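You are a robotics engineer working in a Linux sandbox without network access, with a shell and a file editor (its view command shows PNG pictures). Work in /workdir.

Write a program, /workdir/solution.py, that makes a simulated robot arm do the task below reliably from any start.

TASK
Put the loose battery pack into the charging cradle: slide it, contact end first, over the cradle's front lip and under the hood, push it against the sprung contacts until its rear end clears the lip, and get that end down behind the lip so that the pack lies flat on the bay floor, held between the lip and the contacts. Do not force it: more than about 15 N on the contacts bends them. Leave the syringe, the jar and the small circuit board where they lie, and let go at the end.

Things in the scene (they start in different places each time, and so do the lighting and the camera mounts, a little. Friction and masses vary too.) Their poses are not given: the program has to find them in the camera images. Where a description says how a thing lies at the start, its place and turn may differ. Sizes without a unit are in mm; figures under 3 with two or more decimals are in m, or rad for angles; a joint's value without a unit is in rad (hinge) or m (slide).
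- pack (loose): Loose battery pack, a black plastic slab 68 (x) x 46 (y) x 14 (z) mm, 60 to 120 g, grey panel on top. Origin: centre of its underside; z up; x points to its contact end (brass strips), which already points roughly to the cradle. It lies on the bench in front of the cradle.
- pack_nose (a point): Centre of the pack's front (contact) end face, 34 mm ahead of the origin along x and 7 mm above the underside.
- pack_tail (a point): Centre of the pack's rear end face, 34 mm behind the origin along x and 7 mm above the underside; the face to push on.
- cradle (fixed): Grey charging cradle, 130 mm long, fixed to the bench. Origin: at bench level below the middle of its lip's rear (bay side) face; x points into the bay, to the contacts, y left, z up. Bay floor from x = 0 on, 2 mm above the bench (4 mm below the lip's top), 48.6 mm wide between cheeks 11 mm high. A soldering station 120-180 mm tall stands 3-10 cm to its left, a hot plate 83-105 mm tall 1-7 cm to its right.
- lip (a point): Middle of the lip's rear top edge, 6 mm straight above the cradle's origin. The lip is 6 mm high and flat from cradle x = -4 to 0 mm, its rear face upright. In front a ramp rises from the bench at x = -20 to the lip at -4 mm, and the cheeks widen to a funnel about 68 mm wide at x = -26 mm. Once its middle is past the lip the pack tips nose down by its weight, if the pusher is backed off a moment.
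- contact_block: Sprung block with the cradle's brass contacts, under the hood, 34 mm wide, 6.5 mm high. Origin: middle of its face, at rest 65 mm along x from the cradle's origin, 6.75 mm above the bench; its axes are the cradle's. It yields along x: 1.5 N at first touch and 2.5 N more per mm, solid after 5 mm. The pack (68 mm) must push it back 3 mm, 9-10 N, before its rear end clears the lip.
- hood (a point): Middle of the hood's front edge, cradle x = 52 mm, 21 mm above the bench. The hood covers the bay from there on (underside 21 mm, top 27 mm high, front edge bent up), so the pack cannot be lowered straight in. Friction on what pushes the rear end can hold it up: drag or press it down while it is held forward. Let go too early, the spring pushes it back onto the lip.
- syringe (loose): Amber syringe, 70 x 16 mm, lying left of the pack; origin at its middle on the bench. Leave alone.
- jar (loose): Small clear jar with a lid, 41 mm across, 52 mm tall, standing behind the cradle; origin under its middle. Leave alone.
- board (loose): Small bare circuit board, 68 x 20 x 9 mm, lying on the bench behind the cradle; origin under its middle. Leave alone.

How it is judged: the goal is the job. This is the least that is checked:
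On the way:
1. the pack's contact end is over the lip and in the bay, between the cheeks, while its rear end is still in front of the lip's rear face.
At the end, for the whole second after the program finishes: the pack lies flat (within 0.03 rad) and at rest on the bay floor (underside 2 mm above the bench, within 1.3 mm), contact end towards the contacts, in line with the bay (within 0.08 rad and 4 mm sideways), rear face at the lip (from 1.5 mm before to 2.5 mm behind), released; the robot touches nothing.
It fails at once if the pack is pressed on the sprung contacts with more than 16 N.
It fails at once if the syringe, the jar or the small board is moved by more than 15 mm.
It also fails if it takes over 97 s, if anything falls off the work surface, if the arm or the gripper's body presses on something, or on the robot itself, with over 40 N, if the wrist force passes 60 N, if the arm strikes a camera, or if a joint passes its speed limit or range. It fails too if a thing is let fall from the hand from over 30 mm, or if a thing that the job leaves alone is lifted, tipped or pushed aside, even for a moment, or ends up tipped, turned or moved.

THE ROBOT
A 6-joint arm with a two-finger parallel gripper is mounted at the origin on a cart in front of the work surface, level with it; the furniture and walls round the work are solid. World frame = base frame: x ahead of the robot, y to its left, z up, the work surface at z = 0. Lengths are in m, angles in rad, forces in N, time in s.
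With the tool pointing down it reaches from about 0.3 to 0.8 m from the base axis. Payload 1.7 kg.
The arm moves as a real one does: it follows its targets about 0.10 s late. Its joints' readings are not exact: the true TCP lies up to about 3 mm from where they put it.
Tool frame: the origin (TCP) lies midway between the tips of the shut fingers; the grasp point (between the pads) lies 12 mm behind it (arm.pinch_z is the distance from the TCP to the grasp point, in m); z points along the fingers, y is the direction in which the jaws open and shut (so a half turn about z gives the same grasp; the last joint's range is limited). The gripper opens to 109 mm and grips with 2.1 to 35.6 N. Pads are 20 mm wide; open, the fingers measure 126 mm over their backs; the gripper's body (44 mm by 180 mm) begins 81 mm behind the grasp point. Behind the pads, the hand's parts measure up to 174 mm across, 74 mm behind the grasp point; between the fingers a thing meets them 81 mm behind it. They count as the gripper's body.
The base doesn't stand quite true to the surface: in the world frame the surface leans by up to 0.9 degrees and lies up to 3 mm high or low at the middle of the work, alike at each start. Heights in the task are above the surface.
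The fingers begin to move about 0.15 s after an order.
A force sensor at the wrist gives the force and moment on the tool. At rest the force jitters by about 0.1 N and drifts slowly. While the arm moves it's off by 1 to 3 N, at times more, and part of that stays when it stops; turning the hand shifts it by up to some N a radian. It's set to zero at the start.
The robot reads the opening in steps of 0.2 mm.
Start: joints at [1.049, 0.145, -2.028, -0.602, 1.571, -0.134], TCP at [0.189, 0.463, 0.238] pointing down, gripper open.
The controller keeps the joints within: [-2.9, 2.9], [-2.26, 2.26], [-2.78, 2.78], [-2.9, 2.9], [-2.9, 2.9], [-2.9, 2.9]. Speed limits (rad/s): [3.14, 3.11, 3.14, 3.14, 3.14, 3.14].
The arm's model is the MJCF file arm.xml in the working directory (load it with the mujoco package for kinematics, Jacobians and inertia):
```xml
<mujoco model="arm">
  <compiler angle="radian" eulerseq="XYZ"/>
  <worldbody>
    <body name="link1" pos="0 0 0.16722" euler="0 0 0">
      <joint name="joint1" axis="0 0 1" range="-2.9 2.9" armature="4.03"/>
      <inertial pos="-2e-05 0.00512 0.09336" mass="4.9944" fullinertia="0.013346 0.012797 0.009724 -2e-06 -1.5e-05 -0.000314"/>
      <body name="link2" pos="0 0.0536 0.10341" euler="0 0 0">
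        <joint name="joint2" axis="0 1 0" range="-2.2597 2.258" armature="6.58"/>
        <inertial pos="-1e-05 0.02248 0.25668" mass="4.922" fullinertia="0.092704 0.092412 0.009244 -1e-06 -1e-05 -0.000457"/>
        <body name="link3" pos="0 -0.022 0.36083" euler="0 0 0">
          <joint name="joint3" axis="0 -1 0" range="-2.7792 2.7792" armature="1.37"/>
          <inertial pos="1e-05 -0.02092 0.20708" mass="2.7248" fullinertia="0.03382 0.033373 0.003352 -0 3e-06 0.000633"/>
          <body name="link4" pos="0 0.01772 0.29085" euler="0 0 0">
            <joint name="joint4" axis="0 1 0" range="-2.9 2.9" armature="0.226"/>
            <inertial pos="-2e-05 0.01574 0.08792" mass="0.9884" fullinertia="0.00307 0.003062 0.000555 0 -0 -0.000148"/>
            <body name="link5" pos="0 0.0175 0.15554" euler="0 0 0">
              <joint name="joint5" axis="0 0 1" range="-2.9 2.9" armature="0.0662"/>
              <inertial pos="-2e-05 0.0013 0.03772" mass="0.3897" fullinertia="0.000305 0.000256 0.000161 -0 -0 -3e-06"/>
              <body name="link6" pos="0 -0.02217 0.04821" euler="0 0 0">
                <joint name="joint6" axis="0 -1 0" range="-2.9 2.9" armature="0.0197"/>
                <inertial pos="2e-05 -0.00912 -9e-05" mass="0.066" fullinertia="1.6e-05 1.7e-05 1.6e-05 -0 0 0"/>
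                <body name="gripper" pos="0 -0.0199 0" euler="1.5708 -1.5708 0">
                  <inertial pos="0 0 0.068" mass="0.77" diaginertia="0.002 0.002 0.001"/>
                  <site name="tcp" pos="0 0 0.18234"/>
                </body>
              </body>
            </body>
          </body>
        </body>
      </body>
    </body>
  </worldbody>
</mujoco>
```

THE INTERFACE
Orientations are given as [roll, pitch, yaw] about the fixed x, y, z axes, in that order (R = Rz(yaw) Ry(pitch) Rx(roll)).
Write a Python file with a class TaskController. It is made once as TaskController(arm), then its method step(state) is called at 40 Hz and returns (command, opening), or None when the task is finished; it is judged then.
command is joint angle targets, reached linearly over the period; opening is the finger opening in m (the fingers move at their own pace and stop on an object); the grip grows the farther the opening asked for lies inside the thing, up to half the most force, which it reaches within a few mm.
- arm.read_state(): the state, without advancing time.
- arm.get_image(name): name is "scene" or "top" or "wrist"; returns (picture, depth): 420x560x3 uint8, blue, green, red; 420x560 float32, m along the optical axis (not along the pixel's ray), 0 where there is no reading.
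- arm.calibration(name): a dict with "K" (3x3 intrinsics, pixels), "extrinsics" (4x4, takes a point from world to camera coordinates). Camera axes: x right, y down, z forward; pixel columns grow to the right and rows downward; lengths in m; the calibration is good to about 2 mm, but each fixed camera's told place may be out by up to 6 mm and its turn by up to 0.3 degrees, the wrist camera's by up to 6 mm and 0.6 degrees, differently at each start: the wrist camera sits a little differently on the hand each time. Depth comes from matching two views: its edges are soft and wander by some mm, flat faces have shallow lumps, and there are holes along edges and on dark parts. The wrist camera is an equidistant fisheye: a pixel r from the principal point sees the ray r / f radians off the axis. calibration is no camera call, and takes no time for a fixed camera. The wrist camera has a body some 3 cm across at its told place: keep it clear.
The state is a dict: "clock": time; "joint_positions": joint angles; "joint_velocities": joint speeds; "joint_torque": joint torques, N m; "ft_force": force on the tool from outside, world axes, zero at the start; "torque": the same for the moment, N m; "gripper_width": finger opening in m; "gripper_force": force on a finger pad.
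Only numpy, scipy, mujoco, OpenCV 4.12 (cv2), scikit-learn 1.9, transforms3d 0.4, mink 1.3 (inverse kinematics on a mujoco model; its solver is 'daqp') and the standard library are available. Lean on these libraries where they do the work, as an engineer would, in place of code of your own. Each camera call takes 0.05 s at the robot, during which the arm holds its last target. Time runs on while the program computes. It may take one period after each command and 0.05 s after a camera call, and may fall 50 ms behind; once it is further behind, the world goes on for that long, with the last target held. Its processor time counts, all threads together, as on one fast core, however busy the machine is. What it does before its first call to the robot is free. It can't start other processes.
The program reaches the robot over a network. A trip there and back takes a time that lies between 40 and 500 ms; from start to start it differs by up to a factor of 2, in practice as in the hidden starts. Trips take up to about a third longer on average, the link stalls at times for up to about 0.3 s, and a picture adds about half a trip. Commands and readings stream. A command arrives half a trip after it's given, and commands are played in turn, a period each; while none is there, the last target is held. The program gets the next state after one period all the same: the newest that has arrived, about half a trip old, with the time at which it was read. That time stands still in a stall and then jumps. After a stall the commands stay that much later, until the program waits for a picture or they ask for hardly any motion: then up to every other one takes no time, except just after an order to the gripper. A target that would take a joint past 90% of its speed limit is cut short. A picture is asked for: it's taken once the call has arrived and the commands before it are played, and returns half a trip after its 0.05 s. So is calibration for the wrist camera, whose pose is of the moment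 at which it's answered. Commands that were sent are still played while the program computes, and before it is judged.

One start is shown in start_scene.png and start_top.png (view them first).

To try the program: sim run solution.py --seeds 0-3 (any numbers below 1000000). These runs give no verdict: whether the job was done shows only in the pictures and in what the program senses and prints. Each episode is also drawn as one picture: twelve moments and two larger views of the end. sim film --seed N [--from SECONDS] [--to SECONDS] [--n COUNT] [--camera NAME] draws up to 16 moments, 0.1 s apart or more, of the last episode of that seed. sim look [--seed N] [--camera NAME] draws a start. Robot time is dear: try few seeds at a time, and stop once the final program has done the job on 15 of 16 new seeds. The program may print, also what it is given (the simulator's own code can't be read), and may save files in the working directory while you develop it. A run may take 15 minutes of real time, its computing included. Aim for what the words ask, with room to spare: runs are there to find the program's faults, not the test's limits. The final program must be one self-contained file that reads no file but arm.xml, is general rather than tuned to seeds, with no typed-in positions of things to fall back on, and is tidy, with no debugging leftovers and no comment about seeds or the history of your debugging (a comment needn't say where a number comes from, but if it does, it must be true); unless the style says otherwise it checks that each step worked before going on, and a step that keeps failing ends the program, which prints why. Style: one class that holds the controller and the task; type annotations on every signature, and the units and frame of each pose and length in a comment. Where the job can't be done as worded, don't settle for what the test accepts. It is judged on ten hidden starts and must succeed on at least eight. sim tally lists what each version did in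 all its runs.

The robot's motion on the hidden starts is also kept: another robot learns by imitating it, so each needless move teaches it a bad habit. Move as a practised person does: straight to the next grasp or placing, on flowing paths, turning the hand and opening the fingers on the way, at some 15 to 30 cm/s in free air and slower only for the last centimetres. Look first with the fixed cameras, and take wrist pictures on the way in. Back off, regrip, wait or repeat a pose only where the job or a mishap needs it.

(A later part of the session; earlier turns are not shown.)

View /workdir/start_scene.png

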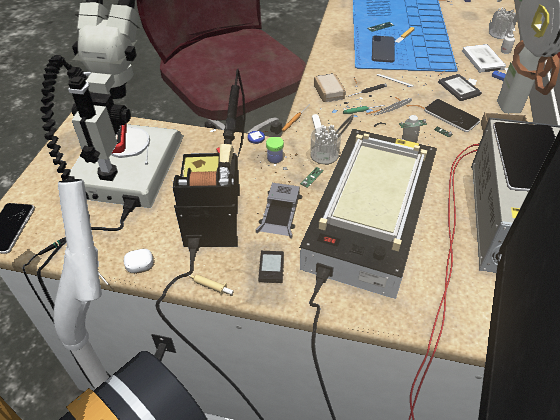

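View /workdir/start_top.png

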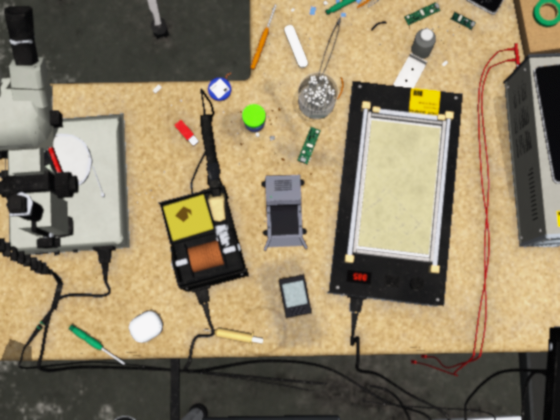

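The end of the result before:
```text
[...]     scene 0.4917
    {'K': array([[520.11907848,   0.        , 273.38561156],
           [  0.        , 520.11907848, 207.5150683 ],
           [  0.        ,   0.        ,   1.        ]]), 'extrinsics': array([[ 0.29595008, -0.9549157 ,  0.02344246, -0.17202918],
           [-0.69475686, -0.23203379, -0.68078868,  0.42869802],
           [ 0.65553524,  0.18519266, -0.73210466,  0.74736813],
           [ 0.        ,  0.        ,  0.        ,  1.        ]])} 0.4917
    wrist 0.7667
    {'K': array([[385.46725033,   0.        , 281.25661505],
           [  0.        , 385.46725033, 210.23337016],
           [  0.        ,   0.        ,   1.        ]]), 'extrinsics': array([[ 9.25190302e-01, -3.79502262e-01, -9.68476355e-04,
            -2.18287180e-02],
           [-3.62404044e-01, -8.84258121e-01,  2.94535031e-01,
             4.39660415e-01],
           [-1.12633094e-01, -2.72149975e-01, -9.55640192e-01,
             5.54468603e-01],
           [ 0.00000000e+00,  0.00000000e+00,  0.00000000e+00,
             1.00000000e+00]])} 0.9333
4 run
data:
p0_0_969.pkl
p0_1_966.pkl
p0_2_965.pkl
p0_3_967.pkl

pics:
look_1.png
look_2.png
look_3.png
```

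```bash
cd /workdir; cat > dev/v0.py <<'E'
import numpy as np, pickle, glob, cv2, mujoco
np.set_printoptions(precision=4,suppress=True)
def cloud(depth,cal):
    K=cal['K'];T=np.linalg.inv(cal['extrinsics'])
    v,u=np.mgrid[:420,:560]
    P=np.stack([(u-K[0,2])/K[0,0]*depth,(v-K[1,2])/K[1,1]*depth,depth],-1)
    return P@T[:3,:3].T+T[:3,3]
rows=[]
for f in sorted(glob.glob('data/p0_*')):
    d=pickle.load(open(f,'rb'))
    row=[]
    for n in ('top','scene'):
        im,dep=d[n];cal=d[n+'_cal']
        P=cloud(dep,cal)
        print(n,np.linalg.inv(cal['extrinsics'])[:3,3])
        c=cal['extrinsics']@np.array([.5,0,0,1]);u,v=(cal['K']@c[:3]/c[2])[:2].astype(int)
        w=(100,70) if n=='top' else (75,52)
        sl=np.s_[v-w[0]:v+w[0],u-w[1]:u+w[1]]
        h=cv2.applyColorMap(np.clip((P[...,2]+.01)/.045*255,0,255).astype(np.uint8),cv2.COLORMAP_TURBO);h[dep==0]=0
        row+=[cv2.resize(x[sl],(350,500),interpolation=cv2.INTER_NEAREST) for x in (im,h)]
    rows.append(np.hstack(row))
cv2.imwrite('pics/a.png',np.vstack(rows[:2]));cv2.imwrite('pics/b.png',np.vstack(rows[2:]))
m=mujoco.MjModel.from_xml_path('arm.xml');dd=mujoco.MjData(m);dd.qpos[:]=d['state']['joint_positions'];mujoco.mj_forward(m,dd)
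T=np.eye(4);T[:3,:3]=dd.site_xmat[0].reshape(3,3);T[:3,3]=dd.site_xpos[0];print(T)
print(np.linalg.inv(T)@np.linalg.inv(d['wrist_cal']['extrinsics']))
im,dep=d['wrist'];h=cv2.applyColorMap(np.clip(dep/.5*255,0,255).astype(np.uint8),cv2.COLORMAP_TURBO);h[dep==0]=0
cv2.imwrite('pics/c.png',np.hstack([im,h]))
E
python dev/v0.py
```

View /workdir/pics/a.png

View /workdir/pics/b.png

View /workdir/pics/c.png

```text
top [ 0.4137 -0.0088  1.3746]
scene [-0.1507 -0.2149  0.8389]
top [ 0.4273 -0.0015  1.3457]
scene [-0.1299 -0.1963  0.8328]
top [0.4275 0.0093 1.3501]
scene [-0.1461 -0.2147  0.8303]
top [ 0.4289 -0.0093  1.3695]
scene [-0.1412 -0.2032  0.843 ]
[[ 0.3781  0.9257 -0.001   0.1888]
 [ 0.9257 -0.3782 -0.0017  0.4625]
 [-0.0019 -0.0003 -1.      0.2377]
 [ 0.      0.      0.      1.    ]]
[[-0.0015 -0.9562 -0.2927  0.0836]
 [ 1.     -0.0012 -0.0011  0.0231]
 [ 0.0007 -0.2927  0.9562 -0.1629]
 [ 0.      0.      0.      1.    ]]
```

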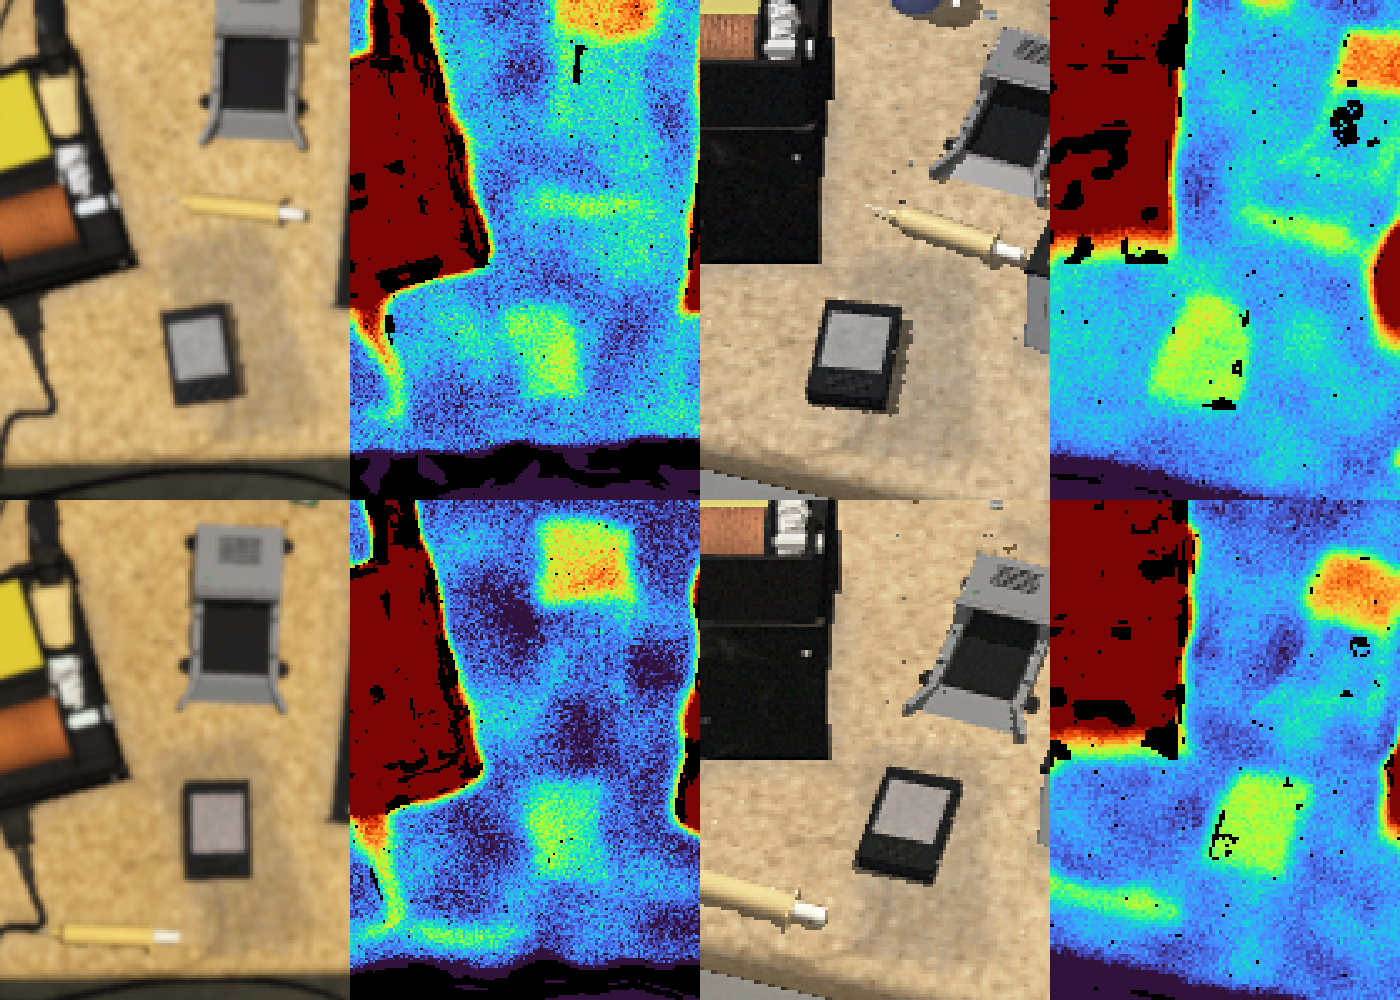

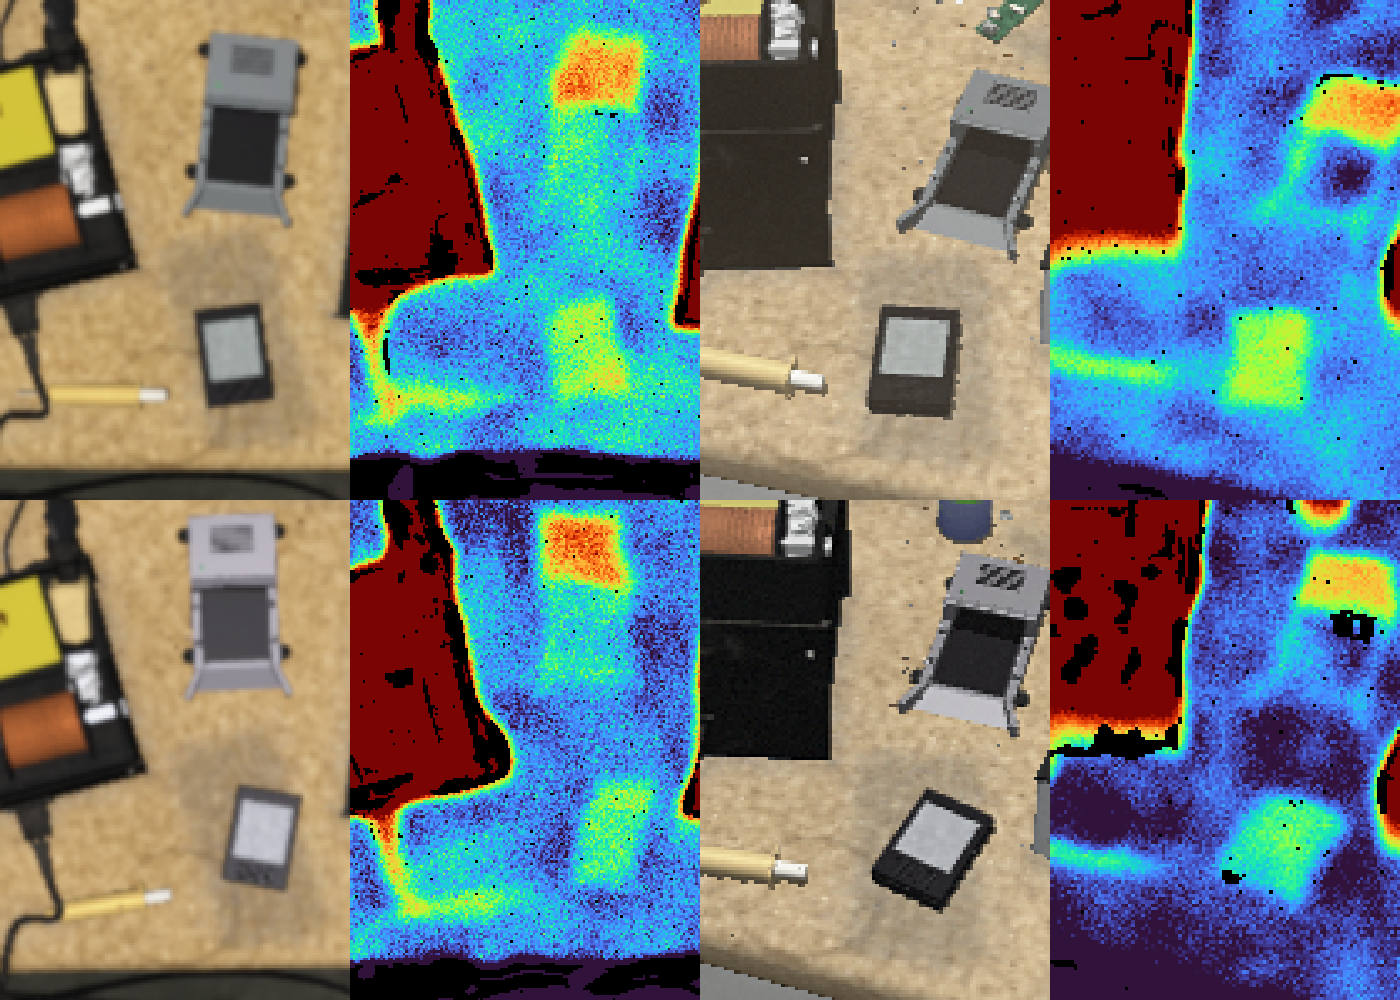

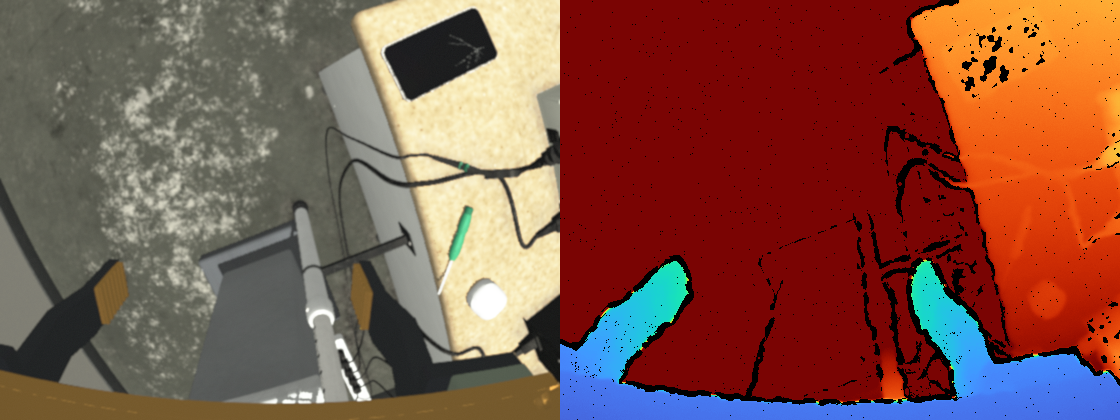

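```bash
cd /workdir; cat > dev/v1.py <<'E'
import numpy as np, pickle, glob, cv2
exec(open('dev/v0.py').read().split('rows=[]')[0])
out=[]
for f in sorted(glob.glob('data/p0_*'))[:2]:
    d=pickle.load(open(f,'rb'))
    H=np.full((550,600),-.1)
    for n in ('top','scene'):
        P=cloud(d[n][1],d[n+'_cal'])[d[n][1]>0]
        r=((1.0-P[:,0])/.002).astype(int);c=((.7-P[:,1])/.002).astype(int)
        ok=(r>=0)&(r<550)&(c>=0)&(c<600)
        np.maximum.at(H,(r[ok],c[ok]),P[ok,2])
    h=cv2.applyColorMap(np.clip((H+.05)/.5*255,0,255).astype(np.uint8),cv2.COLORMAP_TURBO)
    for x in np.arange(0,1.01,.1): cv2.line(h,(0,int((1-x)/.002)),(10,int((1-x)/.002)),(255,255,255)); cv2.putText(h,'%.1f'%x,(12,int((1-x)/.002)),0,.4,(255,255,255))
    for y in np.arange(-.4,.7,.1): cv2.putText(h,'|%.1f'%y,(int((.7-y)/.002),545),0,.4,(255,255,255))
    for z in np.arange(0,.45,.05): 
        col=cv2.applyColorMap(np.array([[int((z+.05)/.5*255)]],np.uint8),cv2.COLORMAP_TURBO)[0,0].tolist(); cv2.putText(h,'%.2f'%z,(550,520-int(z*400)),0,.45,col,2)
    out.append(h)
cv2.imwrite('pics/a.png',np.hstack(out))
E
python dev/v1.py
for s in $(seq 4 27); do sim look --seed $s --camera top; done | tail -1
python - <<'E'
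import cv2,numpy as np
ims=[cv2.imread('/workdir/pics/look_%d.png'%i)[110:380,180:380] for i in range(4,28)]
cv2.imwrite('/workdir/pics/b.png',np.vstack([np.hstack(ims[i*8:i*8+8]) for i in range(3)]))
E
```

View /workdir/pics/a.png

View /workdir/pics/b.png

```text
picture: /workdir/pics/look_27.png
```

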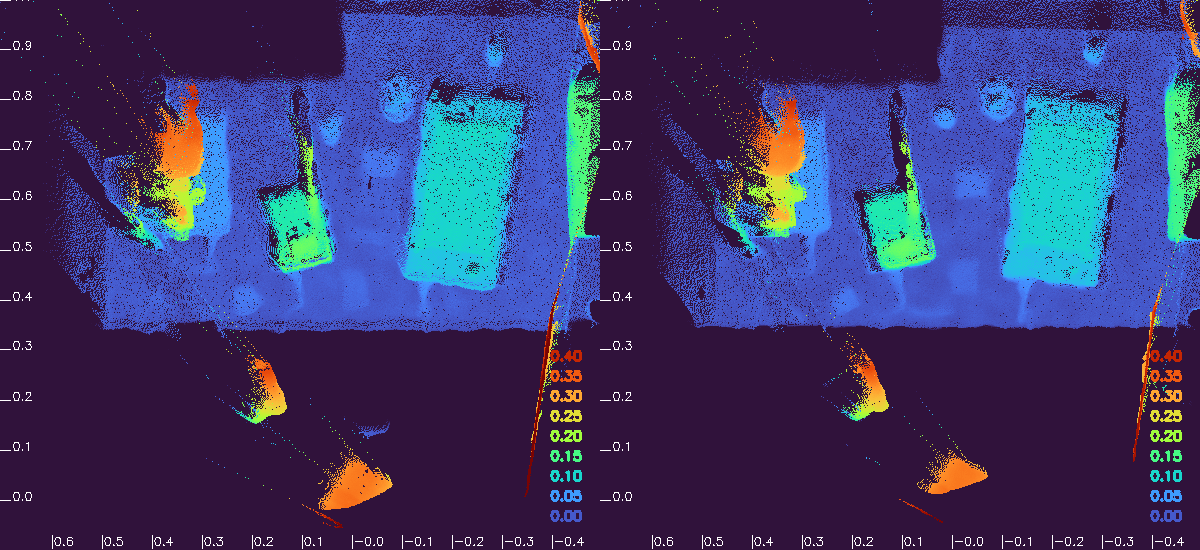

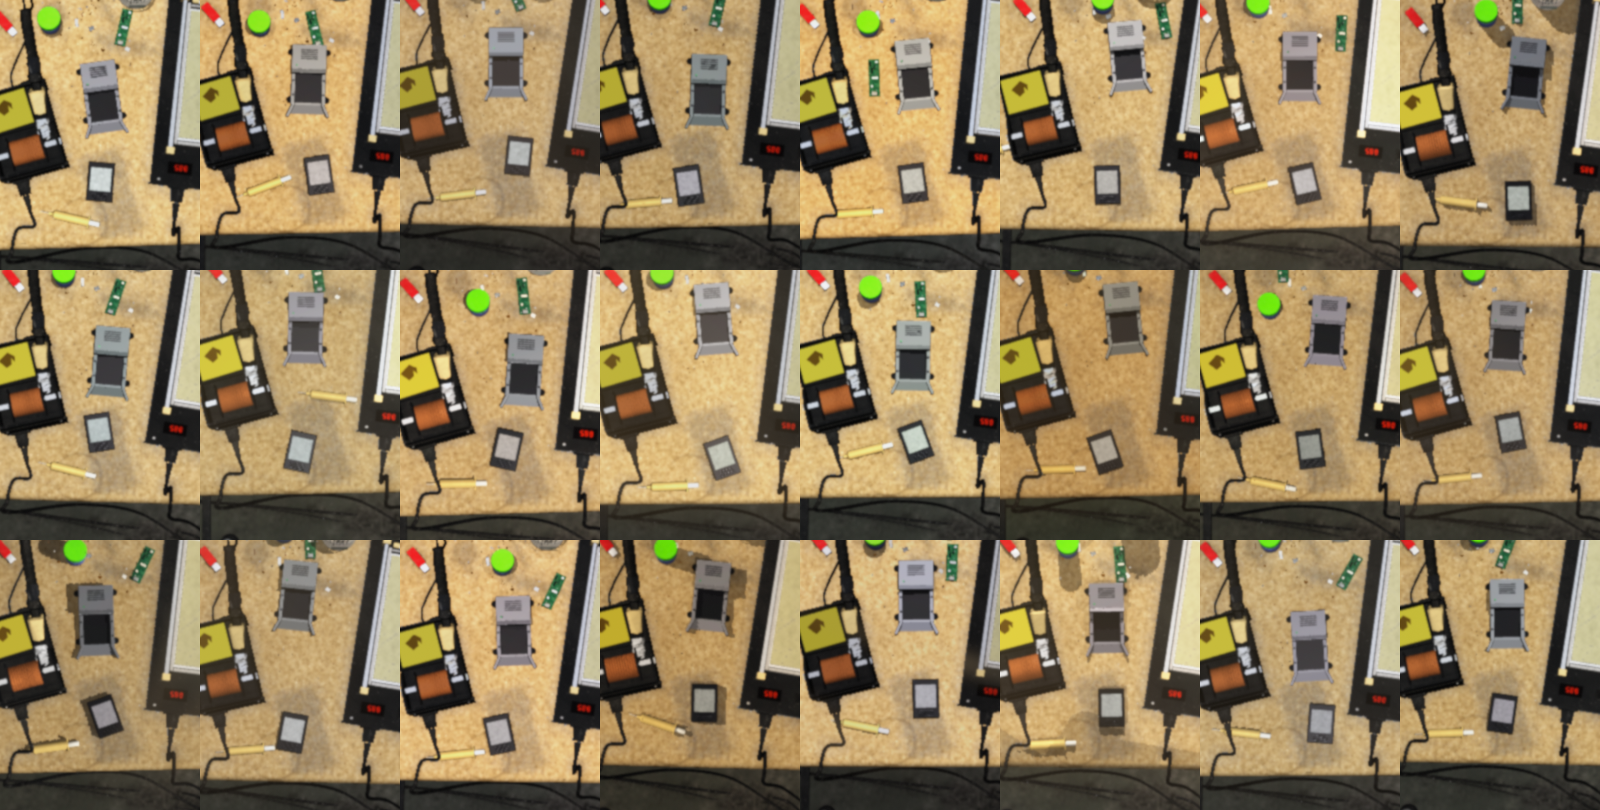

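```bash
cd /workdir; cat > dev/v2.py <<'E'
import numpy as np, pickle, glob, cv2
exec(open('dev/v0.py').read().split('rows=[]')[0])
for f in sorted(glob.glob('data/p0_*')):
    d=pickle.load(open(f,'rb'))
    print(f)
    for n in ('scene','top'):
        P=cloud(d[n][1],d[n+'_cal'])[d[n][1]>0]
        m=(P[:,0]>.08)&(P[:,0]<.33)&(P[:,1]>.08)&(P[:,1]<.3)
        for z in np.arange(0,.5,.04):
            q=P[m&(P[:,2]>z)&(P[:,2]<z+.04)]
            if len(q)>20: print(n,'%.2f'%z,len(q),np.percentile(q,5,axis=0),np.percentile(q,95,axis=0))
im=d['scene'][0]
cv2.imwrite('pics/a.png',cv2.resize(im[150:,:250],None,fx=3,fy=3,interpolation=cv2.INTER_CUBIC))
E
python dev/v2.py; sim look --seed 2 --camera foo; sim film --seed 2 --n 2
```

View /workdir/pics/a.png

```text
data/p0_0_969.pkl
scene 0.00 215 [0.1546 0.1801 0.0015] [0.1996 0.2222 0.0383]
scene 0.04 251 [0.158  0.1807 0.0421] [0.1905 0.2294 0.078 ]
scene 0.08 195 [0.1585 0.1809 0.0822] [0.1761 0.218  0.1174]
scene 0.12 283 [0.1545 0.1756 0.1225] [0.1813 0.2085 0.1586]
scene 0.16 419 [0.1556 0.1622 0.1627] [0.1856 0.1983 0.1985]
scene 0.20 590 [0.1643 0.1411 0.2024] [0.2086 0.1914 0.2385]
scene 0.24 1051 [0.1747 0.1295 0.2426] [0.2225 0.1757 0.2777]
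scene 0.28 900 [0.1985 0.1356 0.2816] [0.2432 0.1751 0.3177]
scene 0.32 806 [0.226  0.1498 0.3227] [0.2721 0.1828 0.358 ]
scene 0.36 131 [0.2526 0.157  0.3605] [0.2659 0.175  0.3662]
top 0.28 46 [0.2634 0.172  0.2938] [0.2803 0.1962 0.3194]
top 0.32 201 [0.2638 0.161  0.3231] [0.2793 0.1867 0.3543]
data/p0_1_966.pkl
scene 0.00 167 [0.1675 0.1794 0.0021] [0.1936 0.2087 0.039 ]
scene 0.04 183 [0.1656 0.1785 0.0417] [0.1835 0.206  0.0776]
scene 0.08 216 [0.1627 0.1732 0.0818] [0.1834 0.2004 0.1179]
scene 0.12 319 [0.1606 0.1687 0.1219] [0.1821 0.1955 0.1582]
scene 0.16 455 [0.164  0.1581 0.1627] [0.1912 0.1923 0.1984]
scene 0.20 556 [0.1727 0.1332 0.2024] [0.2104 0.183  0.2383]
scene 0.24 1074 [0.18   0.1283 0.2428] [0.2212 0.1697 0.2784]
scene 0.28 870 [0.2046 0.135  0.2818] [0.258  0.1705 0.3174]
scene 0.32 899 [0.2327 0.1464 0.3225] [0.2836 0.1823 0.3577]
scene 0.36 99 [0.2595 0.1536 0.3603] [0.2703 0.1706 0.3653]
top 0.28 60 [0.2546 0.175  0.2882] [0.2696 0.1925 0.3195]
top 0.32 87 [0.2564 0.1668 0.3204] [0.2695 0.1917 0.3461]
data/p0_2_965.pkl
scene 0.00 190 [0.1542 0.17   0.0016] [0.2247 0.2115 0.0375]
scene 0.04 204 [0.161  0.1804 0.0419] [0.1894 0.2018 0.0783]
scene 0.08 218 [0.1597 0.1756 0.0822] [0.1884 0.2059 0.1185]
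scene 0.12 313 [0.1566 0.1694 0.1224] [0.1794 0.2045 0.1583]
scene 0.16 465 [0.1575 0.1601 0.163 ] [0.1956 0.1939 0.1978]
scene 0.20 645 [0.1667 0.1409 0.2028] [0.2099 0.1914 0.238 ]
scene 0.24 1027 [0.1776 0.127  0.2429] [0.2325 0.172  0.2778]
scene 0.28 883 [0.2001 0.1346 0.2815] [0.2491 0.1683 0.3178]
scene 0.32 790 [0.2304 0.1479 0.3222] [0.2747 0.1815 0.358 ]
scene 0.36 123 [0.2552 0.1525 0.3603] [0.2662 0.173  0.3662]
top 0.32 43 [0.2777 0.1708 0.3228] [0.2855 0.1854 0.3387]
data/p0_3_967.pkl
scene 0.00 157 [0.1669 0.1822 0.0014] [0.2106 0.2702 0.0379]
scene 0.04 210 [0.1667 0.1798 0.043 ] [0.1874 0.2304 0.0782]
scene 0.08 212 [0.1624 0.1803 0.0827] [0.1846 0.2216 0.1187]
scene 0.12 280 [0.1609 0.1775 0.122 ] [0.1855 0.2089 0.1583]
scene 0.16 396 [0.1631 0.1612 0.1621] [0.1878 0.1929 0.1983]
scene 0.20 567 [0.1738 0.1335 0.2019] [0.2032 0.188  0.2388]
scene 0.24 1003 [0.1832 0.1312 0.2422] [0.2229 0.1728 0.2777]
scene 0.28 756 [0.2096 0.1431 0.2814] [0.257  0.1712 0.318 ]
scene 0.32 769 [0.2361 0.1532 0.3214] [0.2751 0.1801 0.358 ]
scene 0.36 26 [0.2275 0.1595 0.3602] [0.2671 0.2656 0.3928]
scene 0.40 30 [0.1795 0.2028 0.4111] [0.2121 0.2399 0.4394]
scene 0.44 35 [0.1751 0.1972 0.4414] [0.1853 0.2068 0.4486]
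top 0.32 81 [0.2601 0.1617 0.3207] [0.2748 0.1796 0.3354]
picture: /workdir/pics/part_0_2.png
refused: cameras: scene, top, wrist
```

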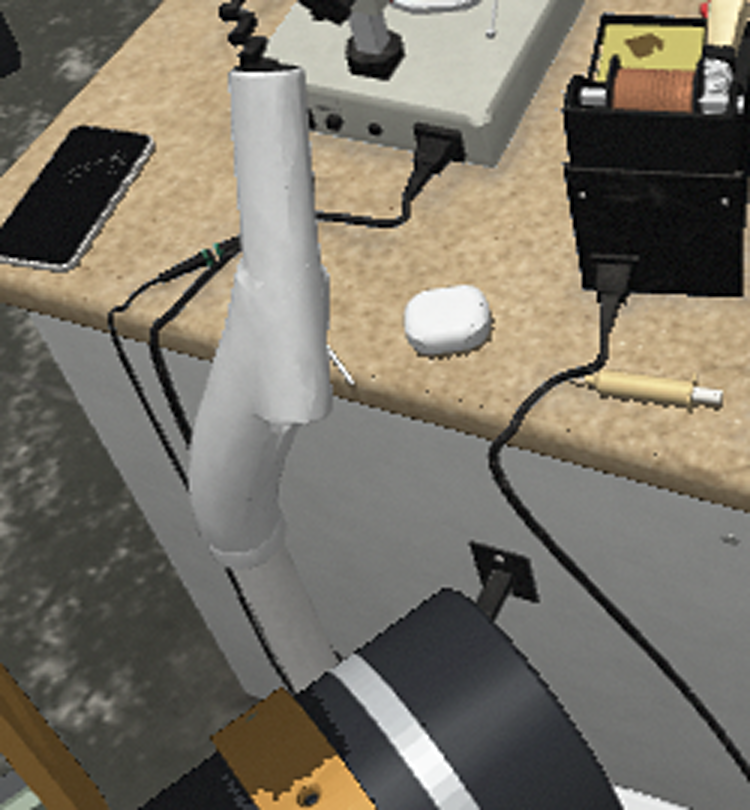

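```bash
cd /workdir; cat > dev/probe1.py <<'E'
import numpy as np, pickle, time, os, mujoco, mink
from scipy.spatial.transform import Rotation as Rot
def R_of(yaw,tilt=0):
    return Rot.from_euler('ZY',[yaw,-tilt]).as_matrix()@np.array([[0,-1,0],[-1,0,0],[0,0,-1.]])
class TaskController:
    def __init__(self, arm):
        self.arm=arm
        self.m=mujoco.MjModel.from_xml_path('arm.xml'); self.c=mink.Configuration(self.m); self.t=mink.FrameTask('tcp','site',1.,.3)
        self.g=self.run(); self.log=[]; self.pics=[]; self.op=.109
    def ik(self,p,R):
        self.t.set_target(mink.SE3.from_rotation_and_translation(mink.SO3.from_matrix(R),p))
        for _ in range(3): self.c.integrate_inplace(mink.solve_ik(self.c,[self.t],1.,'daqp',damping=1e-8),1.)
        self.p,self.R=p,R
        return self.c.q.copy(),self.op
    def move(self,p,R,T):
        p0,R0=self.p,self.R; rv=Rot.from_matrix(R@R0.T).as_rotvec(); n=int(T*40)
        for i in range(1,n+1):
            u=i/n;s=u**3*(10-15*u+6*u*u)
            yield self.ik(p0+(np.array(p)-p0)*s,Rot.from_rotvec(rv*s).as_matrix()@R0)
    def hold(self,T):
        for i in range(int(T*40)): yield self.c.q.copy(),self.op
    def pic(self,n='wrist'):
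        im=self.arm.get_image(n);s0=self.arm.read_state();cal=self.arm.calibration(n)
        self.pics.append(dict(name=n,im=im,cal=cal,s0=s0,s1=self.arm.read_state(),q=self.c.q.copy()))
    def run(self):
        self.c.update(self.s['joint_positions'])
        self.pic('top');self.pic('scene')
        T=self.c.get_transform_frame_to_world('tcp','site').as_matrix();p0=T[:3,3];R0=T[:3,:3]
        a0=np.arctan2(p0[1],p0[0]);r0=np.hypot(*p0[:2]);y0=np.arctan2(-R0[1,1],-R0[0,1]);print(y0)
        for i in range(1,121):
            u=i/120;s=u**3*(10-15*u+6*u*u)
            a=a0+(-.04-a0)*s;r=r0+(.44-r0)*s*s
            yield self.ik(np.array([r*np.cos(a),r*np.sin(a),p0[2]+(.13-p0[2])*s**8]),R_of(y0*(1-s)))
        self.pic(); yield from self.hold(.4); self.pic()
        yield from self.move([.44,-.02,.06],R_of(0),.8); yield from self.hold(.3); self.pic()
        self.op=.068
        yield from self.move([.51,-.02,.05],R_of(0),.8); yield from self.hold(.3); self.pic()
        self.op=0
        yield from self.move([.57,-.02,.05],R_of(0),.8); yield from self.hold(.8); self.pic()
        self.op=.109
        yield from self.move([.60,-.02,.07],R_of(0,.35),1.2); yield from self.hold(.5); self.pic()
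        yield from self.move([.61,-.02,.07],R_of(0,.35),2); yield from self.hold(.5)
        yield from self.move([.61,-.02,.065],R_of(0,.35),1); yield from self.hold(1)
        self.pic('scene')
        pickle.dump((self.log,self.pics),open('/workdir/data/p1_%d.pkl'%int(self.pics[0]['cal']['extrinsics'][0,3]*1e5),'wb'))
    def step(self, s):
        self.s=s; r=next(self.g,None); self.log.append((s,r)); return r
E
sim run dev/probe1.py --seeds 0; ls data
```

```text
seed 0: ran (19.03 s)
  peaks (forces smoothed over 0.04 s; joint_speed as a share of its limit): {'wrist_N': 0.74, 'joint_speed': 0.3}
  printed:
    2.7537971644380024
seed 0 drawn, picture: /workdir/pics/film_5_0.png
1 run
p0_0_969.pkl
p0_1_966.pkl
p0_2_965.pkl
p0_3_967.pkl
p1_-210.pkl
```

View /workdir/pics/film_5_0.png

```bash
cd /workdir; cat > dev/plot.py <<'E'
import numpy as np, cv2
def plot(fn,t,panels,W=1400,H=200):
    out=[];cols=[(0,0,220),(0,150,0),(220,0,0),(0,140,200),(160,0,160),(90,90,90)]
    for name,Y in panels:
        Y=np.asarray(Y,float).reshape(len(t),-1);im=np.full((H,W,3),255,np.uint8)
        lo,hi=np.nanmin(Y),np.nanmax(Y)+1e-9
        X=60+(t-t[0])/(t[-1]-t[0])*(W-70)
        for v in np.linspace(lo,hi,7):
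            y=int(H-12-(v-lo)/(hi-lo)*(H-24));cv2.line(im,(60,y),(W,y),(225,)*3);cv2.putText(im,'%.4g'%v,(0,y+4),0,.38,(0,0,0))
        for tt in np.arange(np.ceil(t[0]),t[-1]):
            x=int(60+(tt-t[0])/(t[-1]-t[0])*(W-70));cv2.line(im,(x,0),(x,H),(225,)*3);cv2.putText(im,'%d'%tt,(x,H-2),0,.38,(0,0,0))
        for k in range(Y.shape[1]):
            cv2.polylines(im,[np.c_[X,H-12-(Y[:,k]-lo)/(hi-lo)*(H-24)].astype(np.int32)],False,cols[k%6],1,cv2.LINE_AA)
        cv2.putText(im,name,(70,14),0,.5,(0,0,0));out.append(im)
    cv2.imwrite(fn,np.vstack(out))
E
cat > dev/v3.py <<'E'
import numpy as np, pickle, cv2,sys,mujoco
sys.path.insert(0,'dev');from plot import plot
np.set_printoptions(precision=4,suppress=True)
log,pics=pickle.load(open('data/p1_-210.pkl','rb'))
w=[p for p in pics if p['name']=='wrist']
cv2.imwrite('pics/a.png',np.vstack([np.hstack([p['im'][0] for p in w[i*3:i*3+3]]) for i in range(2)]))
m=mujoco.MjModel.from_xml_path('arm.xml');dd=mujoco.MjData(m)
def fk(q):
    dd.qpos[:]=q;mujoco.mj_kinematics(m,dd);T=np.eye(4);T[:3,:3]=dd.site_xmat[0].reshape(3,3);T[:3,3]=dd.site_xpos[0];return T
for p in w:
    print(p['s0']['clock'],p['s1']['clock'],p['s0']['gripper_width'],(fk(p['s0']['joint_positions'])-fk(p['q']))[:3,3]*1e3,(fk(p['s1']['joint_positions'])-fk(p['q']))[:3,3]*1e3,(np.linalg.inv(fk(p['s1']['joint_positions']))@np.linalg.inv(p['cal']['extrinsics']))[:3,3])
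log=log[:-1];t=np.array([s['clock'] for s,_ in log])
P=np.array([fk(s['joint_positions'])[:3,3] for s,_ in log]);C=np.array([fk(c[0])[:3,3] for s,c in log])
plot('pics/b.png',t,[('F',[s['ft_force'] for s,_ in log]),('T',[s['torque'] for s,_ in log]),('err',np.clip(P-C,-.003,.003)*1e3),('w',[[s['gripper_width'],c[1]] for s,c in log]),('gf',[s['gripper_force'] for s,_ in log])])
cv2.imwrite('pics/c.png',cv2.resize(pics[-1]['im'][0][:300,130:430],None,fx=3,fy=3,interpolation=cv2.INTER_CUBIC))
E
python dev/v3.py
```

View /workdir/pics/a.png

View /workdir/pics/b.png

View /workdir/pics/c.png

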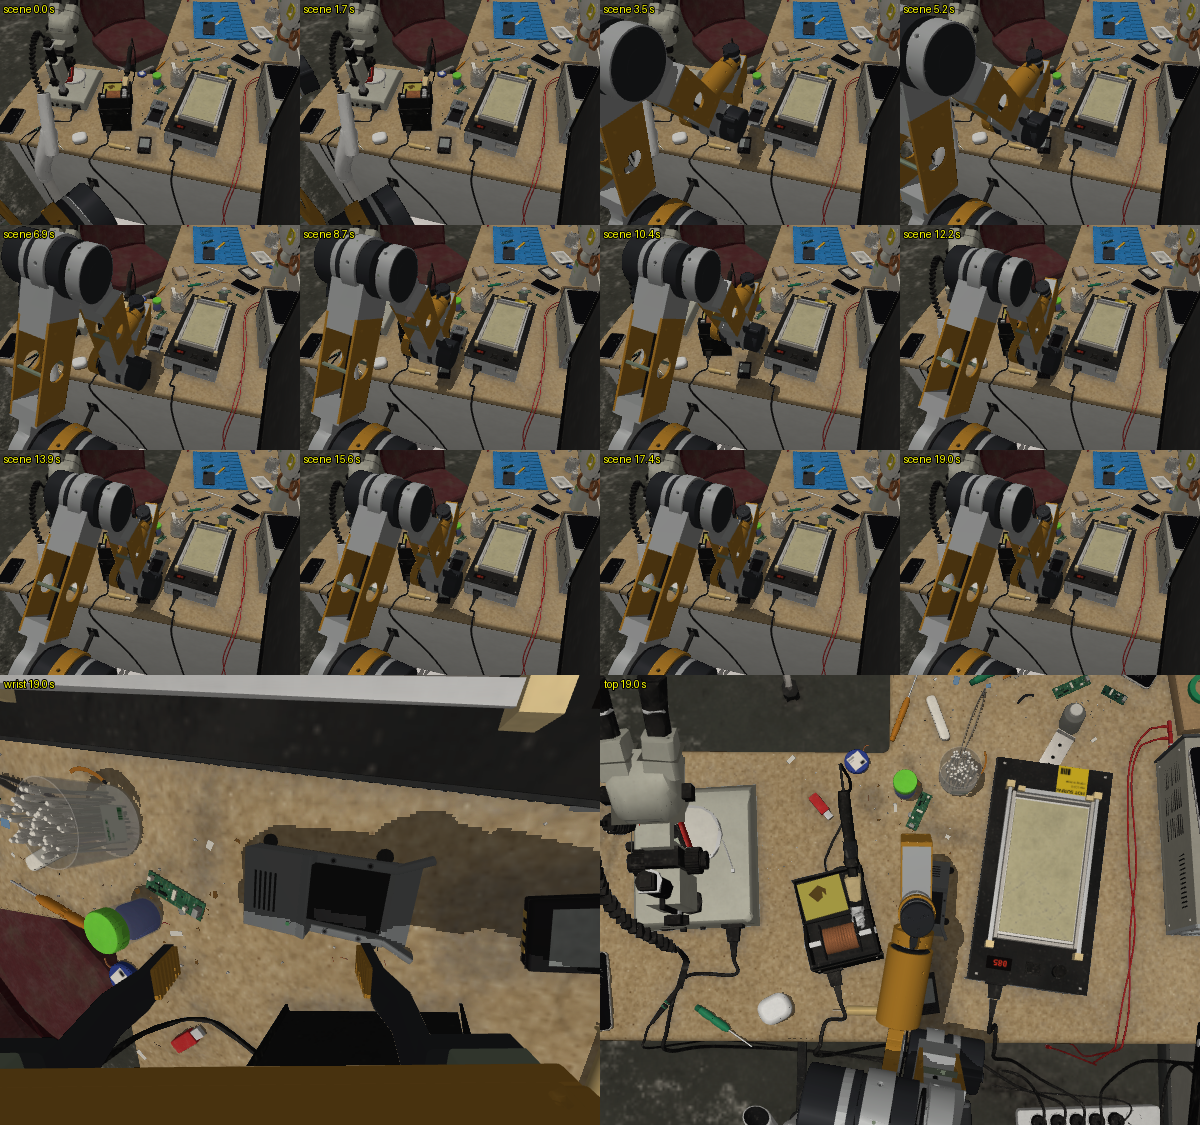

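```text
3.925 4.15 0.10878299999999999 [ 0.5783 -0.2881  1.2417] [ 0.2524 -0.2244  0.5668] [ 0.0834  0.0231 -0.1619]
4.8833 5.075 0.10878299999999999 [-0.0041 -0.174   0.0054] [-0.0052 -0.1731  0.0019] [ 0.0834  0.0231 -0.1619]
6.5167 6.7333 0.10878299999999999 [-0.3383  0.1693 -0.5536] [-0.1404  0.0452 -0.1304] [ 0.0834  0.0231 -0.1619]
8.1917 8.3833 0.068019 [ 0.0787 -0.1578  0.3814] [ 0.0082 -0.0337  0.0967] [ 0.0834  0.0231 -0.1619]
10.325 10.5417 0.000474 [-0.2679  0.0942 -0.4844] [-0.2684  0.0942 -0.4854] [ 0.0834  0.0231 -0.1619]
12.6 12.8083 0.10878299999999999 [0.0624 0.0059 0.0808] [ 0.0186 -0.005   0.0223] [ 0.0834  0.0231 -0.1619]
```

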